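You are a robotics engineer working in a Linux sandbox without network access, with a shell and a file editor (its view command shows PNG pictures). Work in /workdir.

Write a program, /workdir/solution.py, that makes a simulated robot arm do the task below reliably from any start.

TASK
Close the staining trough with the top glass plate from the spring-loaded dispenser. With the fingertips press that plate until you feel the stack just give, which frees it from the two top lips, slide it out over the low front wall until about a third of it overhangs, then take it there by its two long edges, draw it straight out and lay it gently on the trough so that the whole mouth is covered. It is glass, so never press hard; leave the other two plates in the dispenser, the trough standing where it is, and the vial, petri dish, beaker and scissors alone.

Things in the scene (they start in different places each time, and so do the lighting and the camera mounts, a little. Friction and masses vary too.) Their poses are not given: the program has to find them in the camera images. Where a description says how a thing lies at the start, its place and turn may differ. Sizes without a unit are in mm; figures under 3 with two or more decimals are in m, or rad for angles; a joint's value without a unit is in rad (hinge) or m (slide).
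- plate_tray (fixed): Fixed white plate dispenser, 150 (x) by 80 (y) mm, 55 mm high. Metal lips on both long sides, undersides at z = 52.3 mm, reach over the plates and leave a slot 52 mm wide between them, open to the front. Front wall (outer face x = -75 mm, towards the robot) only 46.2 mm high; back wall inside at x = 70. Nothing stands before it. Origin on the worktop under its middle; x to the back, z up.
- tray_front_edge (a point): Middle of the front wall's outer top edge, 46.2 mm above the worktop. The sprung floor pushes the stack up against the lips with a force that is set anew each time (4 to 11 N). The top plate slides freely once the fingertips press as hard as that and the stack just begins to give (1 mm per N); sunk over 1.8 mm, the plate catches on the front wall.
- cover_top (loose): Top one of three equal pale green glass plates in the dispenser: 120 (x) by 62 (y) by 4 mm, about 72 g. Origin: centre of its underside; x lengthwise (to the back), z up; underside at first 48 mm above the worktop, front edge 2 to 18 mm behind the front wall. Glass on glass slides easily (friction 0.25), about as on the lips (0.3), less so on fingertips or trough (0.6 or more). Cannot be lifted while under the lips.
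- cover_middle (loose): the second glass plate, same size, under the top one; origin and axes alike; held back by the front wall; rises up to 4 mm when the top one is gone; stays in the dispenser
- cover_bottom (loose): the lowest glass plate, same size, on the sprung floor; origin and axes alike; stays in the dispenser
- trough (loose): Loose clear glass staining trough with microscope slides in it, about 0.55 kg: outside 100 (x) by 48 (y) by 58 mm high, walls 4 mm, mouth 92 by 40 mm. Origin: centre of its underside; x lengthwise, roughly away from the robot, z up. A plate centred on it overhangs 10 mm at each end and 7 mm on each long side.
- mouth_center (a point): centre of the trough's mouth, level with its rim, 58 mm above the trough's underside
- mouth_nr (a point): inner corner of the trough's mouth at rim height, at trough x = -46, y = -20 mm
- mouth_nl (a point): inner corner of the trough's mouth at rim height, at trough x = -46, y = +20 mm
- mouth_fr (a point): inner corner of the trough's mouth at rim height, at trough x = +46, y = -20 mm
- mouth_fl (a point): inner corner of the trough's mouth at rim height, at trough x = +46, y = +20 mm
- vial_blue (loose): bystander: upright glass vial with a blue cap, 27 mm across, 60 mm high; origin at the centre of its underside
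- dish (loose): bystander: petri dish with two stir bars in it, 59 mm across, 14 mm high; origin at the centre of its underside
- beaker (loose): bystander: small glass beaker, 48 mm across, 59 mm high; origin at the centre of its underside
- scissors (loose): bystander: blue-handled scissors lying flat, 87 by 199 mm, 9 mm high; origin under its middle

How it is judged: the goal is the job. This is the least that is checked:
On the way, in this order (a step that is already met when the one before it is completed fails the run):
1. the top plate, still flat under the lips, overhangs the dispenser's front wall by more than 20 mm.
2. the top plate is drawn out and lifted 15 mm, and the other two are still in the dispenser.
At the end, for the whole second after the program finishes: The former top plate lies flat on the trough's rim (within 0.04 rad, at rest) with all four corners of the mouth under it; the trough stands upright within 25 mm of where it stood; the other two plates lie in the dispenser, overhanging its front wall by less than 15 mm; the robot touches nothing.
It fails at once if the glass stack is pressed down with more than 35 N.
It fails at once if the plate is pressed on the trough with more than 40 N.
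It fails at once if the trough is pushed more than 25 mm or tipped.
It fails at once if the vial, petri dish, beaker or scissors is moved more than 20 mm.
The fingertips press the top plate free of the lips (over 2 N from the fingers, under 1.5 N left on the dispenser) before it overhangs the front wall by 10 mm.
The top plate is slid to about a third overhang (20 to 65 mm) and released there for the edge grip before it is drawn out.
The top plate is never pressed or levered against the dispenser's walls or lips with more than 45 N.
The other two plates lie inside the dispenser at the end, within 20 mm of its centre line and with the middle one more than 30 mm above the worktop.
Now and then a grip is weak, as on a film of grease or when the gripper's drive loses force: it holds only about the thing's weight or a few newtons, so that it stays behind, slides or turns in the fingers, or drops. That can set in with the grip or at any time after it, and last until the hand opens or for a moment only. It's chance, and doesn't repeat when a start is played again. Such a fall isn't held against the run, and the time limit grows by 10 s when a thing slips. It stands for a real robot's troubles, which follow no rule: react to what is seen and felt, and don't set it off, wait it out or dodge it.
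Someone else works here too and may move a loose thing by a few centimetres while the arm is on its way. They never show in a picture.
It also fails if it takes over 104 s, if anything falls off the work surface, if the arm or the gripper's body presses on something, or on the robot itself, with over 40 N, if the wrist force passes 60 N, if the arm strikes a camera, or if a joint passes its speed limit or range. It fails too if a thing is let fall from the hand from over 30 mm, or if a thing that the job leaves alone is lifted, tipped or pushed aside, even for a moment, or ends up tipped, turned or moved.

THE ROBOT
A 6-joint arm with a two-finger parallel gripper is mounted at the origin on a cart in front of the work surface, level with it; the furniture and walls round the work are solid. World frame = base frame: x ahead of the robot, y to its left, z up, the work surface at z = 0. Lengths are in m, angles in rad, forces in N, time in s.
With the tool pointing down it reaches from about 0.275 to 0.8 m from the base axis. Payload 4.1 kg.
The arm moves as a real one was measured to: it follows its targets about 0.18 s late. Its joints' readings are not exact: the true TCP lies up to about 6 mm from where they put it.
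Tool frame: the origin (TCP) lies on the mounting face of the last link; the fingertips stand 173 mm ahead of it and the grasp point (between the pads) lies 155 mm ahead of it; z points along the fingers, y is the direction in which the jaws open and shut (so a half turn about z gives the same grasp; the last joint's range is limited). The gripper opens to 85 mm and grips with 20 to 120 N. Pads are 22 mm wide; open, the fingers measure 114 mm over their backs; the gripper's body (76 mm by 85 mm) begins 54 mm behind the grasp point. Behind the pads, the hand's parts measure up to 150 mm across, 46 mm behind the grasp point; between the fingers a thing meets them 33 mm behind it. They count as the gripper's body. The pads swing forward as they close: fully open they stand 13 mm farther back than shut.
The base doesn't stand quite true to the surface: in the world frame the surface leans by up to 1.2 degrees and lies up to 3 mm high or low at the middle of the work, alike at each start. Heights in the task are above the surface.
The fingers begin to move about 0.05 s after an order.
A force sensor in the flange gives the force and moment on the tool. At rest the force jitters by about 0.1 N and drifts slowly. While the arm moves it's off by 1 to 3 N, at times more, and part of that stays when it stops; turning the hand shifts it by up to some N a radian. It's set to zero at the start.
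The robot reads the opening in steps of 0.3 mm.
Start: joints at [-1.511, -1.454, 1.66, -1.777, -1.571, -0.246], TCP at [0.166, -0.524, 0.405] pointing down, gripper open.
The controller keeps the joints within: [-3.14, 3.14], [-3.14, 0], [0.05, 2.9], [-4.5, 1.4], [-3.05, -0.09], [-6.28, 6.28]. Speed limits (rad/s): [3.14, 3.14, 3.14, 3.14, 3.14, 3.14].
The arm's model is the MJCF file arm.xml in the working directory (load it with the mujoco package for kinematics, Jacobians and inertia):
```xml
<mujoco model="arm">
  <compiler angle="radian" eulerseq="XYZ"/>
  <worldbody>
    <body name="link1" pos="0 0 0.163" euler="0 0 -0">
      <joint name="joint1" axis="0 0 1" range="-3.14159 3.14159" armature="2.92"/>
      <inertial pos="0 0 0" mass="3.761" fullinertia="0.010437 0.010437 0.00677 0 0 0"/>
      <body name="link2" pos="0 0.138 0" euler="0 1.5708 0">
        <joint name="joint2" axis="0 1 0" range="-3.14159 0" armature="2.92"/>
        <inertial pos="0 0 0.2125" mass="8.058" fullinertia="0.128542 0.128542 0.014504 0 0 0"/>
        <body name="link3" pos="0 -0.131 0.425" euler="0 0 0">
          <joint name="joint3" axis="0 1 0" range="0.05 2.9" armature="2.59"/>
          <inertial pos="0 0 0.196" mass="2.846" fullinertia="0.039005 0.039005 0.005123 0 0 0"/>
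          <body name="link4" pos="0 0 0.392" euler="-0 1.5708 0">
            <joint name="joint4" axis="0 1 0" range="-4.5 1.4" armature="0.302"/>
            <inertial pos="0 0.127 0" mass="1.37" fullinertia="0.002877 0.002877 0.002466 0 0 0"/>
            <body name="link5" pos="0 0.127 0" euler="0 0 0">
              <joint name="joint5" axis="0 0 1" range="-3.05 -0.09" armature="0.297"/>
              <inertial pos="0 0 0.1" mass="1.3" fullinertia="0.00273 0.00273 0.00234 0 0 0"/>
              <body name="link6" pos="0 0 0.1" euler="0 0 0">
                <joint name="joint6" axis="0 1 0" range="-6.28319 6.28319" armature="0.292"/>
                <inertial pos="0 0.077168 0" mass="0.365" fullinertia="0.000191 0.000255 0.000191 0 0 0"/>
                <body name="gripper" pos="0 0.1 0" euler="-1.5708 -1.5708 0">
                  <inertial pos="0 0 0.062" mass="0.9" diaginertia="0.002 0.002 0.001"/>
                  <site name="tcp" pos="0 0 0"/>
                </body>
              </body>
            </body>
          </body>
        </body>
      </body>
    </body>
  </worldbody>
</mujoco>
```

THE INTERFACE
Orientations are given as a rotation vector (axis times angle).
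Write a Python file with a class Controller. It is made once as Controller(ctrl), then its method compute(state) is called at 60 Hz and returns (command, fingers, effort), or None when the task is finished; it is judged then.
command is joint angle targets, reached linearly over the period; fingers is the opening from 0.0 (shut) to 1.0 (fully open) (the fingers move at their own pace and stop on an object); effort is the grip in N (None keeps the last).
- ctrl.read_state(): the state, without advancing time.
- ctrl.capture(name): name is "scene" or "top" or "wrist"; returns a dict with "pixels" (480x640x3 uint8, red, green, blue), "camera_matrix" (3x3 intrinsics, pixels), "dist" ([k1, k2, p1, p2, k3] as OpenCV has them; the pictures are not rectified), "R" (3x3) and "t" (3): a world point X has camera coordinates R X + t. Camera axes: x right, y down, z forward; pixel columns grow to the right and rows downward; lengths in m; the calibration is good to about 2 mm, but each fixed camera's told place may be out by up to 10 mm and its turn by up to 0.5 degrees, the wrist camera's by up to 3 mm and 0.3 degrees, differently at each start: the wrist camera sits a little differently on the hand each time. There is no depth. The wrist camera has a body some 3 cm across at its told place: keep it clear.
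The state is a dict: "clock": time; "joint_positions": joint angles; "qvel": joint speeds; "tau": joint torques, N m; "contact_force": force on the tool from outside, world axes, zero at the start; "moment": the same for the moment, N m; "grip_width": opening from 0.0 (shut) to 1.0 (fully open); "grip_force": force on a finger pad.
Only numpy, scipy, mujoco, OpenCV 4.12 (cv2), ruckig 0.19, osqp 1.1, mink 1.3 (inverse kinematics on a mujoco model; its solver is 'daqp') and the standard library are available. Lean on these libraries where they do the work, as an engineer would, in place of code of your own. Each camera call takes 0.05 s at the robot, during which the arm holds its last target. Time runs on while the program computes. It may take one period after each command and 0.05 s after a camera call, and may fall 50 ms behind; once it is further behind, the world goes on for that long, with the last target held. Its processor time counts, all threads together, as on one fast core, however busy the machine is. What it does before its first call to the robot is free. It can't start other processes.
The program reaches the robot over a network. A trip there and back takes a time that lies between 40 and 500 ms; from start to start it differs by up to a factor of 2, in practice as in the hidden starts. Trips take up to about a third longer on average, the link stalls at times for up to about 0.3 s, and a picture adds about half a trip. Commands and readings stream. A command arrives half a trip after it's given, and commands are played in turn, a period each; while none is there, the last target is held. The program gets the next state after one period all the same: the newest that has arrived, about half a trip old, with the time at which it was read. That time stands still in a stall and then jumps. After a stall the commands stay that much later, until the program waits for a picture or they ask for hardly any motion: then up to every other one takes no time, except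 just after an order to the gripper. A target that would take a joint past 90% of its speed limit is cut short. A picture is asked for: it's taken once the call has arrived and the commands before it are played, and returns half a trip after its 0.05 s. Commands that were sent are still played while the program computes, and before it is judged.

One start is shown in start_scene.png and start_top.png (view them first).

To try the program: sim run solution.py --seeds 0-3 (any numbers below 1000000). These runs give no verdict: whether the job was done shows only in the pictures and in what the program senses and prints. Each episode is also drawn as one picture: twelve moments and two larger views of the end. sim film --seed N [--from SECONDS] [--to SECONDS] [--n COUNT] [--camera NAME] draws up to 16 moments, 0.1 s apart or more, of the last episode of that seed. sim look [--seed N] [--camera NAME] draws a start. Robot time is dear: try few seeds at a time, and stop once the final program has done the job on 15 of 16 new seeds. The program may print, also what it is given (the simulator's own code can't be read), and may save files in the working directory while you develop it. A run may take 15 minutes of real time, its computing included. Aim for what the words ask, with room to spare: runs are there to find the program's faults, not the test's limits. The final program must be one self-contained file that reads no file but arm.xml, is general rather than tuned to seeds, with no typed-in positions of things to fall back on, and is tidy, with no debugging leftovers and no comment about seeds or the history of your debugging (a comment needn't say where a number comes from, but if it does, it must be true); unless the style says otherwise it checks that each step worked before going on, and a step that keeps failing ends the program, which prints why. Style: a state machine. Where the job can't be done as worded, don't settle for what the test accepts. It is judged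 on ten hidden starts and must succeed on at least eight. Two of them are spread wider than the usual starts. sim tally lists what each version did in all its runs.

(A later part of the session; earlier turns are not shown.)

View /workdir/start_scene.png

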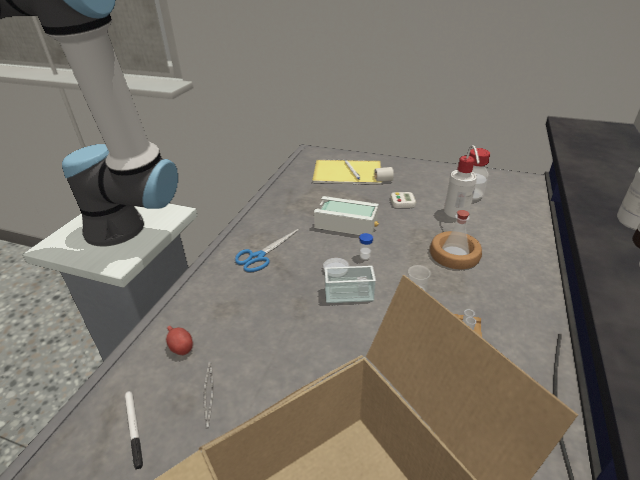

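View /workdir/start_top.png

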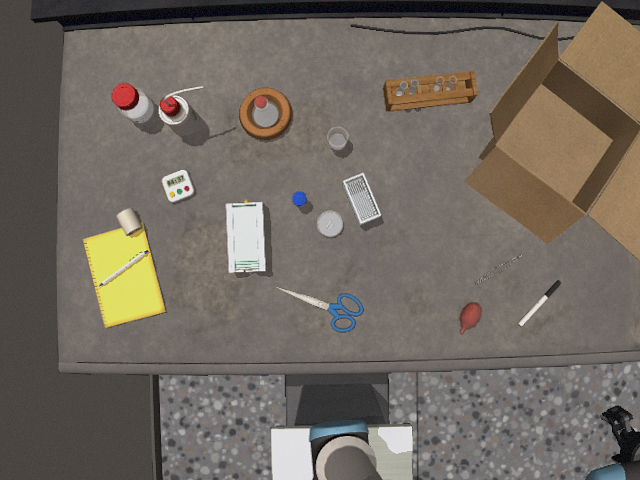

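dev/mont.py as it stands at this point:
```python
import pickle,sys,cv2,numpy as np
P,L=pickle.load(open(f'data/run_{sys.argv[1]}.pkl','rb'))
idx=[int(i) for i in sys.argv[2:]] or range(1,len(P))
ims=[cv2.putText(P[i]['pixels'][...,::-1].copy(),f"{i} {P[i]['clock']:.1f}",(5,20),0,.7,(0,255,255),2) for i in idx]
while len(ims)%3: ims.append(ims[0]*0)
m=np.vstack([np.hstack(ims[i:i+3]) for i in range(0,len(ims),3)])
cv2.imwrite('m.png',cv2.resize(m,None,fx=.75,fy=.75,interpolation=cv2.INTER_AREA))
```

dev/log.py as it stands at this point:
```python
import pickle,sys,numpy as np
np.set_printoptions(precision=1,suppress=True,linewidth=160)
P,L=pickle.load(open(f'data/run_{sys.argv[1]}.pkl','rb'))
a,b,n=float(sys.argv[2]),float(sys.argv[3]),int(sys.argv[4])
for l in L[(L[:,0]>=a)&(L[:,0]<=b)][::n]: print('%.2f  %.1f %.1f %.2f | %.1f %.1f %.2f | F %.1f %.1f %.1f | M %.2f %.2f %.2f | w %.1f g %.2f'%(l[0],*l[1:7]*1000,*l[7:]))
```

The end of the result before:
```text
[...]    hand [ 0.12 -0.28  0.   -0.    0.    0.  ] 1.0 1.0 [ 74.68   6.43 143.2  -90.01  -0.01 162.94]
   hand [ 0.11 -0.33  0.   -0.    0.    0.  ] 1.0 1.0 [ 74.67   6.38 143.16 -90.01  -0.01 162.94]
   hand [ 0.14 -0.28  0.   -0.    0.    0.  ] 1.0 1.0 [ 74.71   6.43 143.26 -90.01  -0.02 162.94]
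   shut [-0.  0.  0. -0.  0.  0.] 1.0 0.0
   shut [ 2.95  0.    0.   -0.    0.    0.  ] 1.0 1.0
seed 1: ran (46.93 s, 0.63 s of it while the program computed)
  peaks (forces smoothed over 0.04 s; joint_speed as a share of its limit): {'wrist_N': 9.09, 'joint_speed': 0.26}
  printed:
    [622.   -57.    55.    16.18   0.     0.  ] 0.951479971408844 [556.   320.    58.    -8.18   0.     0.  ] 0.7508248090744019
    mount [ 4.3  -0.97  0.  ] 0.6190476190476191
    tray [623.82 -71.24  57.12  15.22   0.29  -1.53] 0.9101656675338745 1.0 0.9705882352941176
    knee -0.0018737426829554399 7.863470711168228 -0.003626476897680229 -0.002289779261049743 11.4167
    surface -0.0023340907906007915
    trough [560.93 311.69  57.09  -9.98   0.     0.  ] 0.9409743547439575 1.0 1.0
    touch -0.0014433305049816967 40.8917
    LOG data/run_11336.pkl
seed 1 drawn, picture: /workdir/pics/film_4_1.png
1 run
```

```bash
cd /workdir; python dev/mont.py 11336; python dev/log.py 11336 9.5 44 15
```

View /workdir/m.png

```text
9.51  638.3 -67.3 56.19 | 638.3 -67.3 57.69 | F 0.1 0.1 -0.0 | M 0.09 -0.01 0.13 | w 0.0 g 0.00
9.78  638.3 -67.3 55.51 | 638.3 -67.3 57.01 | F 0.1 0.3 0.4 | M 0.09 -0.01 0.13 | w 0.0 g 0.00
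10.02  638.3 -67.4 55.04 | 638.3 -67.3 56.54 | F 0.1 0.4 -0.2 | M 0.09 -0.02 0.13 | w 0.0 g 0.00
10.24  638.3 -67.4 54.56 | 638.3 -67.3 56.06 | F 0.4 0.1 0.3 | M 0.09 -0.00 0.13 | w 0.0 g 0.00
10.53  638.3 -67.4 54.14 | 638.3 -67.4 55.48 | F -1.6 1.0 3.8 | M 0.21 0.45 0.12 | w 0.0 g 1.84
10.78  638.3 -67.4 54.07 | 638.5 -67.4 55.29 | F -1.7 1.2 6.7 | M 0.28 0.62 0.10 | w 0.0 g 3.40
11.01  638.3 -67.4 53.82 | 638.6 -67.4 55.00 | F -1.6 1.4 8.0 | M 0.33 0.57 0.12 | w 0.0 g 4.04
11.28  638.3 -67.4 53.57 | 638.6 -67.4 54.84 | F -1.6 1.6 8.1 | M 0.34 0.59 0.12 | w 0.0 g 4.09
11.50  637.8 -67.5 53.64 | 638.6 -67.4 54.69 | F -1.4 1.5 8.3 | M 0.34 0.62 0.11 | w 0.0 g 4.18
11.77  633.6 -68.7 53.67 | 638.6 -67.4 54.45 | F -1.5 1.4 8.7 | M 0.36 0.66 0.11 | w 0.0 g 4.30
12.02  628.6 -70.0 53.67 | 638.6 -67.4 54.31 | F -1.0 1.3 8.6 | M 0.39 0.52 0.10 | w 0.0 g 4.33
12.27  623.6 -71.4 53.65 | 636.9 -68.0 54.64 | F 3.0 0.4 7.9 | M 0.32 -0.62 0.15 | w -0.0 g 4.18
12.47  618.6 -72.8 53.68 | 634.0 -68.9 54.68 | F 2.9 0.2 8.7 | M 0.27 -0.63 0.15 | w -0.0 g 4.17
12.72  613.6 -74.1 53.69 | 629.2 -70.2 54.62 | F 2.5 -0.0 8.3 | M 0.28 -0.62 0.15 | w -0.0 g 4.16
13.03  608.6 -75.5 53.66 | 623.2 -71.8 54.64 | F 2.6 0.2 8.4 | M 0.26 -0.62 0.16 | w -0.0 g 4.16
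13.27  603.6 -76.8 53.65 | 618.4 -73.1 54.66 | F 3.4 0.6 8.0 | M 0.26 -0.62 0.16 | w -0.0 g 4.15
13.52  598.6 -78.2 53.63 | 613.4 -74.5 54.64 | F 2.9 0.4 8.2 | M 0.25 -0.63 0.15 | w -0.0 g 4.14
13.78  593.6 -79.6 53.61 | 608.0 -76.0 54.61 | F 2.8 0.0 7.8 | M 0.26 -0.61 0.16 | w -0.0 g 4.14
14.03  588.6 -80.9 53.57 | 603.2 -77.3 54.58 | F 3.0 -0.3 7.6 | M 0.26 -0.63 0.16 | w -0.0 g 4.12
14.28  584.1 -82.2 53.52 | 598.0 -78.7 54.55 | F 2.6 0.3 8.2 | M 0.25 -0.62 0.15 | w -0.0 g 4.11
14.53  583.3 -82.4 53.47 | 593.2 -80.0 54.51 | F 2.5 0.5 7.7 | M 0.25 -0.61 0.15 | w -0.0 g 4.10
14.78  583.3 -82.4 53.57 | 588.0 -81.4 54.46 | F 2.8 -0.3 8.0 | M 0.26 -0.61 0.15 | w -0.0 g 4.09
14.99  583.3 -82.2 61.22 | 584.9 -82.3 54.41 | F 2.7 0.2 8.1 | M 0.24 -0.59 0.14 | w -0.0 g 4.11
15.23  583.3 -82.0 68.41 | 584.1 -82.5 54.37 | F 2.5 -0.0 8.3 | M 0.24 -0.61 0.15 | w -0.0 g 4.12
15.52  579.5 -82.8 75.07 | 583.4 -82.3 56.11 | F 0.5 0.2 -0.9 | M 0.10 0.02 0.12 | w -0.0 g 0.00
15.78  556.7 -87.9 115.75 | 583.3 -82.1 65.04 | F 0.5 0.3 -1.2 | M 0.09 0.01 0.13 | w 0.0 g 0.00
16.02  542.0 -91.2 141.93 | 583.0 -82.1 68.58 | F 0.4 0.0 -0.6 | M 0.10 -0.03 0.12 | w 19.4 g 0.00
16.26  541.6 -91.3 142.52 | 573.7 -84.1 85.19 | F 1.1 0.5 -1.1 | M 0.10 -0.03 0.13 | w 55.3 g 0.00
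17.30  541.5 -91.3 142.42 | 541.6 -91.3 142.52 | F 0.1 0.6 -0.7 | M 0.09 -0.00 0.12 | w 85.0 g 0.00
17.54  527.8 -95.5 124.15 | 541.6 -91.3 142.52 | F 0.2 0.2 -0.5 | M 0.09 0.01 0.13 | w 85.0 g 0.00
17.81  508.8 -101.4 98.81 | 541.6 -91.3 142.52 | F 0.4 0.1 -0.3 | M 0.09 0.01 0.13 | w 85.0 g 0.00
17.98  507.9 -101.7 97.72 | 540.4 -91.7 140.88 | F 0.6 0.2 -0.1 | M 0.10 -0.05 0.13 | w 85.0 g 0.00
19.00  508.0 -101.7 97.69 | 507.9 -101.7 97.72 | F 0.7 -0.1 -0.3 | M 0.08 -0.01 0.13 | w 85.0 g 0.00
19.30  521.7 -98.3 84.43 | 507.9 -101.7 97.71 | F 0.4 -0.1 -0.2 | M 0.09 -0.00 0.12 | w 85.0 g 0.00
19.54  534.0 -95.3 72.59 | 507.9 -101.7 97.71 | F 0.4 -0.5 -0.0 | M 0.08 -0.01 0.13 | w 85.0 g 0.00
19.80  534.1 -95.4 68.11 | 511.3 -100.9 94.70 | F 0.2 -0.8 0.4 | M 0.06 0.06 0.13 | w 85.0 g 0.00
20.05  534.1 -95.8 53.53 | 527.9 -96.8 78.54 | F -0.1 0.4 -0.7 | M 0.10 -0.05 0.13 | w 85.0 g 0.00
20.30  534.1 -96.1 40.44 | 533.6 -95.4 72.42 | F -0.0 0.2 -0.6 | M 0.09 -0.01 0.12 | w 85.0 g 0.00
20.51  534.1 -96.2 38.57 | 534.1 -95.5 65.51 | F 0.8 0.2 0.3 | M 0.08 -0.01 0.12 | w 85.0 g 0.00
20.79  534.1 -96.2 38.57 | 534.1 -95.9 49.47 | F 0.3 0.5 0.5 | M 0.09 -0.01 0.12 | w 85.0 g 0.00
21.00  534.1 -96.2 38.57 | 534.1 -96.1 40.77 | F 0.4 0.3 -0.1 | M 0.09 -0.02 0.13 | w 85.0 g 0.00
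21.30  534.1 -96.2 38.57 | 534.1 -96.2 38.65 | F 0.3 -0.0 -0.0 | M 0.08 -0.01 0.12 | w 85.0 g 0.00
21.54  534.1 -96.2 38.57 | 534.1 -96.2 38.57 | F 0.0 -0.0 0.1 | M 0.09 -0.01 0.12 | w 85.0 g 0.00
21.78  534.1 -96.2 38.57 | 534.1 -96.2 38.57 | F -0.1 0.1 -0.1 | M 0.09 0.00 0.12 | w 85.0 g 0.00
22.03  534.1 -96.2 38.57 | 534.1 -96.2 38.57 | F 0.0 0.3 -0.1 | M 0.09 -0.01 0.13 | w 76.3 g 0.00
22.28  534.1 -96.2 38.57 | 534.2 -96.4 38.74 | F -1.4 -0.6 2.8 | M -0.17 0.27 0.06 | w 60.3 g 42.35
22.54  534.1 -96.2 38.57 | 534.2 -96.4 38.75 | F -1.3 -0.3 3.1 | M -0.17 0.27 0.07 | w 60.3 g 42.36
22.80  534.1 -96.2 38.57 | 534.2 -96.4 38.75 | F -1.5 -0.4 2.8 | M -0.18 0.26 0.07 | w 60.3 g 42.37
23.05  534.1 -96.2 38.57 | 534.2 -96.4 38.75 | F -1.4 -0.4 2.6 | M -0.17 0.27 0.06 | w 60.3 g 42.37
23.28  534.1 -96.2 38.57 | 534.2 -96.4 38.75 | F -1.6 -0.2 2.9 | M -0.17 0.27 0.06 | w 60.3 g 42.37
24.26  529.7 -97.4 38.59 | 534.2 -96.4 38.75 | F -1.3 -0.6 2.7 | M -0.17 0.27 0.06 | w 60.3 g 42.38
24.48  520.9 -99.8 38.64 | 534.2 -96.4 38.75 | F -1.2 -0.6 2.8 | M -0.16 0.27 0.07 | w 60.3 g 42.38
24.76  512.2 -102.2 38.68 | 533.0 -96.6 38.90 | F 4.6 0.2 1.1 | M 0.33 -1.05 0.15 | w 60.3 g 42.66
25.01  503.4 -104.5 38.73 | 526.1 -98.4 38.88 | F 4.9 -0.4 0.6 | M 0.37 -1.05 0.16 | w 60.3 g 42.78
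25.25  494.7 -106.9 38.77 | 518.5 -100.5 38.89 | F 4.6 0.3 0.3 | M 0.39 -1.08 0.17 | w 60.3 g 42.88
25.50  485.9 -109.3 38.82 | 510.7 -102.6 38.91 | F 4.3 -0.1 -0.7 | M 0.38 -1.09 0.17 | w 60.3 g 42.95
25.75  477.2 -111.7 38.87 | 502.0 -105.0 38.94 | F 4.6 0.2 -0.6 | M 0.38 -1.08 0.16 | w 60.3 g 42.99
26.01  468.4 -114.1 38.91 | 493.0 -107.4 38.98 | F 4.4 0.2 -0.3 | M 0.36 -1.07 0.16 | w 60.3 g 43.01
26.24  459.7 -116.4 38.96 | 484.8 -109.6 39.02 | F 4.9 -0.1 -0.7 | M 0.36 -1.03 0.17 | w 60.3 g 43.02
26.50  450.9 -118.8 39.00 | 475.5 -112.2 38.93 | F 1.0 0.3 -0.8 | M 0.14 -0.22 0.13 | w 60.3 g 43.25
26.75  445.4 -120.3 39.03 | 466.6 -114.6 38.92 | F -0.3 0.1 -1.1 | M 0.08 0.04 0.13 | w 60.3 g 43.18
26.96  445.3 -120.3 39.03 | 459.3 -116.5 38.91 | F -0.1 0.3 -0.7 | M 0.08 0.03 0.13 | w 60.3 g 43.20
27.92  445.3 -120.3 39.86 | 445.3 -120.3 38.98 | F -0.1 0.3 -0.8 | M 0.08 0.03 0.13 | w 60.3 g 43.20
28.18  445.3 -119.8 57.53 | 445.3 -120.3 38.98 | F 0.3 0.0 -0.8 | M 0.09 0.02 0.13 | w 60.3 g 43.20
28.44  445.3 -119.2 81.70 | 445.3 -120.3 38.99 | F 0.5 -0.0 -0.7 | M 0.08 0.02 0.12 | w 60.3 g 43.20
28.69  445.2 -119.0 89.01 | 445.2 -120.1 44.63 | F -0.2 0.0 -1.4 | M 0.08 0.01 0.13 | w 60.3 g 43.20
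28.94  445.2 -119.0 89.01 | 445.3 -119.7 63.76 | F -0.2 0.1 -0.1 | M 0.08 0.03 0.12 | w 60.3 g 43.20
29.93  446.0 -115.1 89.29 | 445.2 -119.0 88.95 | F -0.4 0.1 -0.8 | M 0.09 0.03 0.13 | w 60.3 g 43.20
30.18  453.5 -76.6 92.00 | 445.2 -119.0 88.96 | F -0.0 0.3 -1.0 | M 0.08 0.03 0.12 | w 60.3 g 43.20
30.42  463.2 -26.6 95.52 | 445.3 -118.6 88.98 | F 0.1 -0.0 -1.3 | M 0.04 0.03 0.13 | w 60.3 g 43.20
30.61  472.9 23.4 99.04 | 447.2 -109.0 89.64 | F -0.3 -0.7 0.0 | M -0.04 0.04 0.12 | w 60.3 g 43.19
30.92  482.6 73.4 102.56 | 457.5 -57.8 93.27 | F 0.8 -1.6 -1.3 | M 0.07 0.02 0.12 | w 60.3 g 43.19
31.18  492.3 123.4 106.09 | 467.5 -6.6 96.88 | F 0.1 -0.6 -0.5 | M 0.07 0.02 0.11 | w 60.3 g 43.19
31.41  502.0 173.4 109.61 | 476.5 39.5 100.17 | F 0.0 -1.3 0.3 | M 0.09 0.01 0.11 | w 60.3 g 43.19
31.64  510.2 215.3 112.56 | 485.0 83.6 103.28 | F 1.0 -1.7 -1.3 | M 0.06 0.02 0.11 | w 60.3 g 43.18
31.93  511.4 221.5 113.00 | 496.0 139.9 107.28 | F 0.7 -2.3 -1.5 | M 0.04 0.03 0.10 | w 60.3 g 43.18
32.13  511.4 221.5 113.00 | 504.0 181.3 110.21 | F 0.7 -2.2 -1.2 | M 0.08 0.00 0.09 | w 60.3 g 43.18
33.15  512.5 228.1 110.05 | 511.3 221.5 112.93 | F 0.8 -2.4 -0.4 | M 0.04 0.02 0.09 | w 60.3 g 43.18
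33.36  519.6 270.5 91.18 | 511.3 221.5 112.92 | F 0.6 -2.2 -0.2 | M 0.04 0.02 0.09 | w 60.3 g 43.18
33.62  526.5 311.9 72.77 | 511.4 221.9 112.75 | F 0.7 -2.5 -0.3 | M -0.01 0.02 0.09 | w 60.3 g 43.18
33.90  527.4 317.6 70.22 | 514.9 240.9 104.45 | F 0.9 -3.1 -0.1 | M -0.06 0.03 0.09 | w 60.3 g 43.18
34.15  527.4 317.6 70.22 | 522.3 284.3 85.09 | F 0.9 -2.1 -0.9 | M 0.07 0.01 0.10 | w 60.3 g 43.18
35.10  527.4 317.6 66.96 | 527.4 317.6 70.14 | F 1.0 -2.3 -0.4 | M 0.03 0.01 0.09 | w 60.3 g 43.18
35.37  527.4 317.6 54.99 | 527.4 317.6 70.14 | F 1.2 -2.3 -0.2 | M 0.04 0.01 0.09 | w 60.3 g 43.18
35.61  527.4 317.6 49.22 | 527.4 317.6 69.94 | F 1.2 -2.5 -0.3 | M 0.04 0.01 0.10 | w 60.3 g 43.18
35.87  527.4 317.6 49.22 | 527.4 317.6 63.71 | F 0.8 -1.8 -0.2 | M 0.04 0.00 0.09 | w 60.3 g 43.18
36.12  527.4 317.6 49.22 | 527.4 317.6 52.77 | F 1.1 -2.5 -0.6 | M 0.03 0.02 0.09 | w 60.3 g 43.18
36.35  527.4 317.6 49.22 | 527.4 317.6 49.51 | F 0.9 -2.1 -0.3 | M 0.03 0.01 0.10 | w 60.3 g 43.18
36.62  527.4 317.6 49.22 | 527.4 317.6 49.15 | F 0.8 -2.0 -0.5 | M 0.04 0.02 0.10 | w 60.3 g 43.18
36.86  527.4 317.6 48.47 | 527.4 317.6 49.13 | F 0.3 -0.1 -0.2 | M 0.04 0.01 0.10 | w 60.3 g 43.18
37.09  527.4 317.6 48.23 | 527.4 317.6 49.14 | F 0.3 -0.4 0.3 | M 0.04 0.01 0.09 | w 60.3 g 43.18
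37.35  527.4 317.6 48.02 | 527.4 317.6 48.92 | F 0.4 -0.1 0.1 | M 0.04 0.01 0.10 | w 60.3 g 43.18
37.61  527.4 317.6 47.39 | 527.4 317.6 48.29 | F 0.4 0.3 -0.1 | M 0.03 0.01 0.09 | w 60.3 g 43.18
37.87  527.4 317.6 47.20 | 527.4 317.6 48.10 | F -0.1 -0.1 -0.3 | M 0.03 0.02 0.09 | w 60.3 g 43.18
38.10  527.4 317.6 46.89 | 527.4 317.6 47.79 | F 0.3 0.2 0.0 | M 0.04 0.01 0.09 | w 60.3 g 43.18
38.34  527.4 317.6 46.39 | 527.4 317.6 47.29 | F 0.4 -0.1 -0.2 | M 0.03 0.01 0.09 | w 60.3 g 43.18
38.58  527.4 317.6 46.14 | 527.4 317.6 47.04 | F 0.1 -0.1 -0.5 | M 0.04 0.01 0.09 | w 60.3 g 43.18
38.87  527.4 317.6 45.64 | 527.4 317.6 46.54 | F 0.4 0.3 -0.4 | M 0.04 0.01 0.09 | w 60.3 g 43.18
39.12  527.4 317.6 45.29 | 527.4 317.6 46.19 | F 0.7 0.1 0.3 | M 0.04 0.01 0.09 | w 60.3 g 43.18
39.38  527.4 317.6 44.95 | 527.4 317.6 45.83 | F 0.8 0.2 0.0 | M 0.04 0.01 0.10 | w 60.3 g 43.18
39.62  527.4 317.6 44.50 | 527.4 317.6 45.40 | F 0.6 -0.1 0.1 | M 0.03 0.01 0.10 | w 60.3 g 43.18
39.85  527.4 317.6 44.27 | 527.4 317.6 45.17 | F 0.3 0.2 -0.1 | M 0.04 0.00 0.10 | w 60.3 g 43.18
40.12  527.4 317.6 43.83 | 527.4 317.6 44.73 | F -0.1 0.1 0.3 | M 0.03 0.01 0.09 | w 60.3 g 43.18
40.37  527.4 317.6 43.47 | 527.4 317.6 44.37 | F -0.0 -0.2 -0.0 | M 0.03 0.01 0.10 | w 60.3 g 43.18
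40.62  527.4 317.6 43.17 | 527.4 317.6 44.07 | F 0.5 0.3 0.2 | M 0.04 0.01 0.10 | w 60.3 g 43.18
40.88  527.4 317.6 42.87 | 527.5 317.6 43.77 | F -0.4 0.1 2.7 | M -0.08 0.15 0.08 | w 60.3 g 43.42
41.11  527.4 317.6 43.77 | 527.6 317.6 43.69 | F -1.1 -0.4 4.8 | M -0.18 0.31 0.06 | w 60.3 g 43.61
41.37  527.4 317.6 43.77 | 527.7 317.7 43.58 | F -1.5 -1.0 9.3 | M -0.35 0.54 0.04 | w 60.3 g 43.95
41.62  527.4 317.6 43.77 | 527.6 317.6 43.79 | F 0.4 0.5 1.7 | M 0.02 -0.09 0.10 | w 60.3 g 43.33
41.87  527.4 317.6 43.77 | 527.5 317.6 43.76 | F 0.3 -0.0 1.0 | M 0.03 -0.02 0.10 | w 74.9 g 0.00
42.12  527.4 317.6 43.77 | 527.5 317.6 43.77 | F -0.1 0.1 1.1 | M 0.04 -0.02 0.10 | w 74.9 g 0.00
42.33  527.4 317.6 49.00 | 527.4 317.6 43.77 | F 0.1 0.2 0.6 | M 0.04 -0.02 0.10 | w 74.9 g 0.00
42.62  527.4 317.6 72.27 | 527.5 317.6 43.77 | F 0.2 0.3 0.9 | M 0.04 -0.02 0.10 | w 74.9 g 0.00
42.85  527.4 317.6 97.27 | 527.4 317.6 44.47 | F -0.1 -0.4 0.5 | M 0.04 -0.02 0.09 | w 74.9 g 0.00
43.10  527.4 317.6 122.27 | 527.4 317.6 55.23 | F -0.4 0.1 -0.4 | M 0.04 -0.00 0.10 | w 74.9 g 0.00
43.34  527.4 317.6 143.95 | 527.5 317.6 76.71 | F -0.5 0.1 0.3 | M 0.04 -0.01 0.10 | w 74.9 g 0.00
43.62  527.4 317.6 147.09 | 527.6 317.6 104.84 | F 0.5 -0.0 0.6 | M 0.03 -0.00 0.10 | w 74.9 g 0.00
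43.87  527.4 317.6 147.09 | 527.6 317.6 128.86 | F -0.1 -0.2 0.6 | M 0.03 -0.01 0.09 | w 74.9 g 0.00
```

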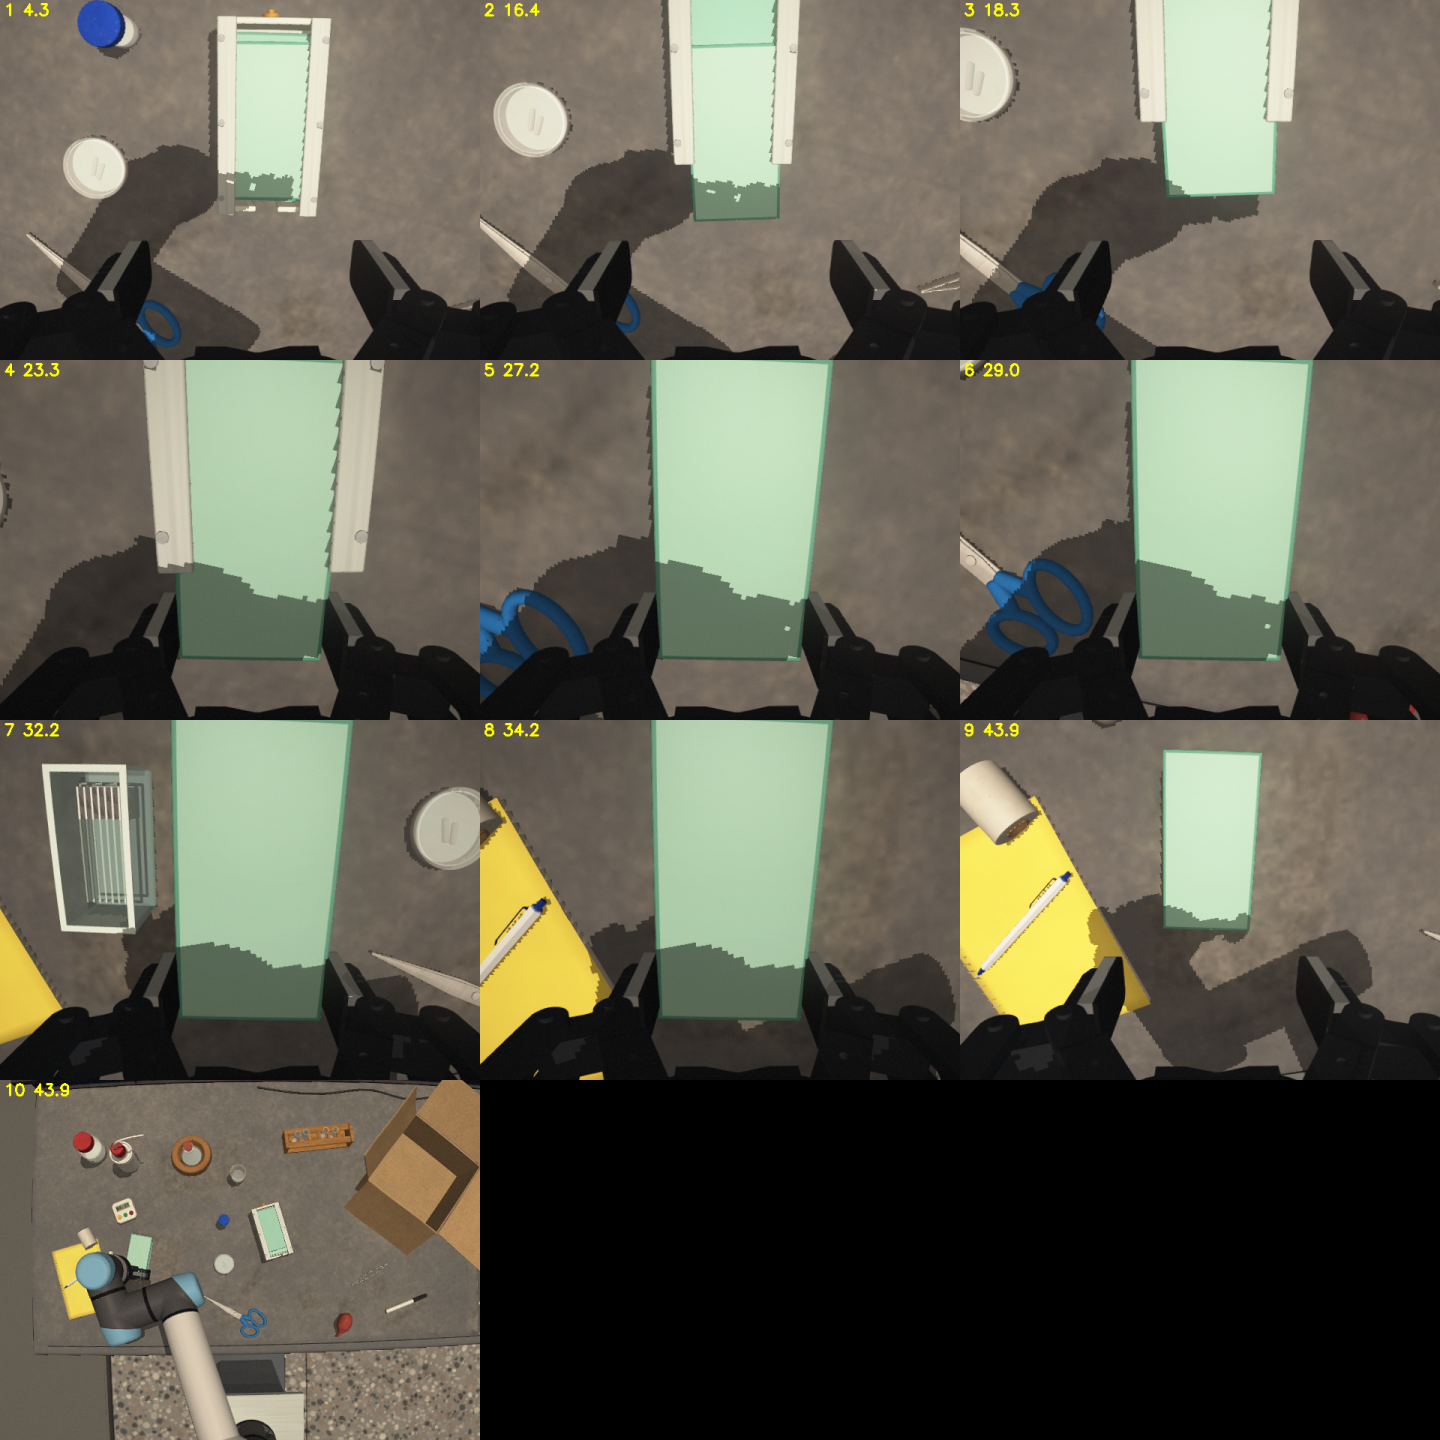

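```bash
cd /workdir; cat > dev/t3.py <<'E'
import pickle,cv2,numpy as np
P,L=pickle.load(open('data/run_11336.pkl','rb')); Q,_=pickle.load(open('data/p1_5730.pkl','rb'))
ims=[P[i]['pixels'] for i in (1,2,6,7)]+[Q['ty_hi']['pixels'],Q['ty_press']['pixels']]
out=[]
for im in ims:
    f=im.astype(np.float32); g=(f[...,1]-np.maximum(f[...,0],f[...,2]))/(f[...,1]+20)
    out.append(np.clip(g*1000+60,0,255).astype(np.uint8))
cv2.imwrite('m.png',np.vstack([np.hstack(out[:3]),np.hstack(out[3:])]))
print(P[1]['pixels'][360,140:190].min(1), P[1]['pixels'][360,480:530].min(1)); print(P[6]['pixels'][100,222:245]); print(Q['ty_hi']['pixels'][40:52,330])
E
python dev/t3.py
```

View /workdir/m.png

```text
[18 18 17 14 17 15 30 58 80 79 78 77 78 77 78 78 76 79 79 77 75 80 78 81
 78 79 30 14 17 13 10 15 13 10 12 11 12 11 13 12 10 14 14 13 15 16 12 15
 10 10] [23 26 25 25 27 27 23 22 23 24 26 24 28 26 28 24 20 21 25 25 26 25 23 26
 26 27 25 28 45 73 78 77 75 75 77 80 76 76 77 77 76 77 76 82 80 82 83 67
 41 26]
[[ 68  67  58]
 [ 70  70  59]
 [ 69  68  59]
 [ 68  69  59]
 [ 71  71  60]
 [ 70  69  61]
 [ 70  77  63]
 [ 79 115  90]
 [103 152 119]
 [116 171 137]
 [116 172 135]
 [120 173 138]
 [118 172 136]
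 [136 185 149]
 [179 213 179]
 [191 220 186]
 [189 218 185]
 [189 218 185]
 [190 219 184]
 [191 219 186]
 [191 220 187]
 [191 220 187]
 [191 220 186]]
[[190 215 212]
 [191 215 213]
 [191 214 212]
 [189 213 211]
 [161 186 182]
 [112 162 141]
 [131 193 165]
 [134 198 171]
 [154 202 180]
 [208 214 214]
 [213 215 217]
 [213 215 216]]
```

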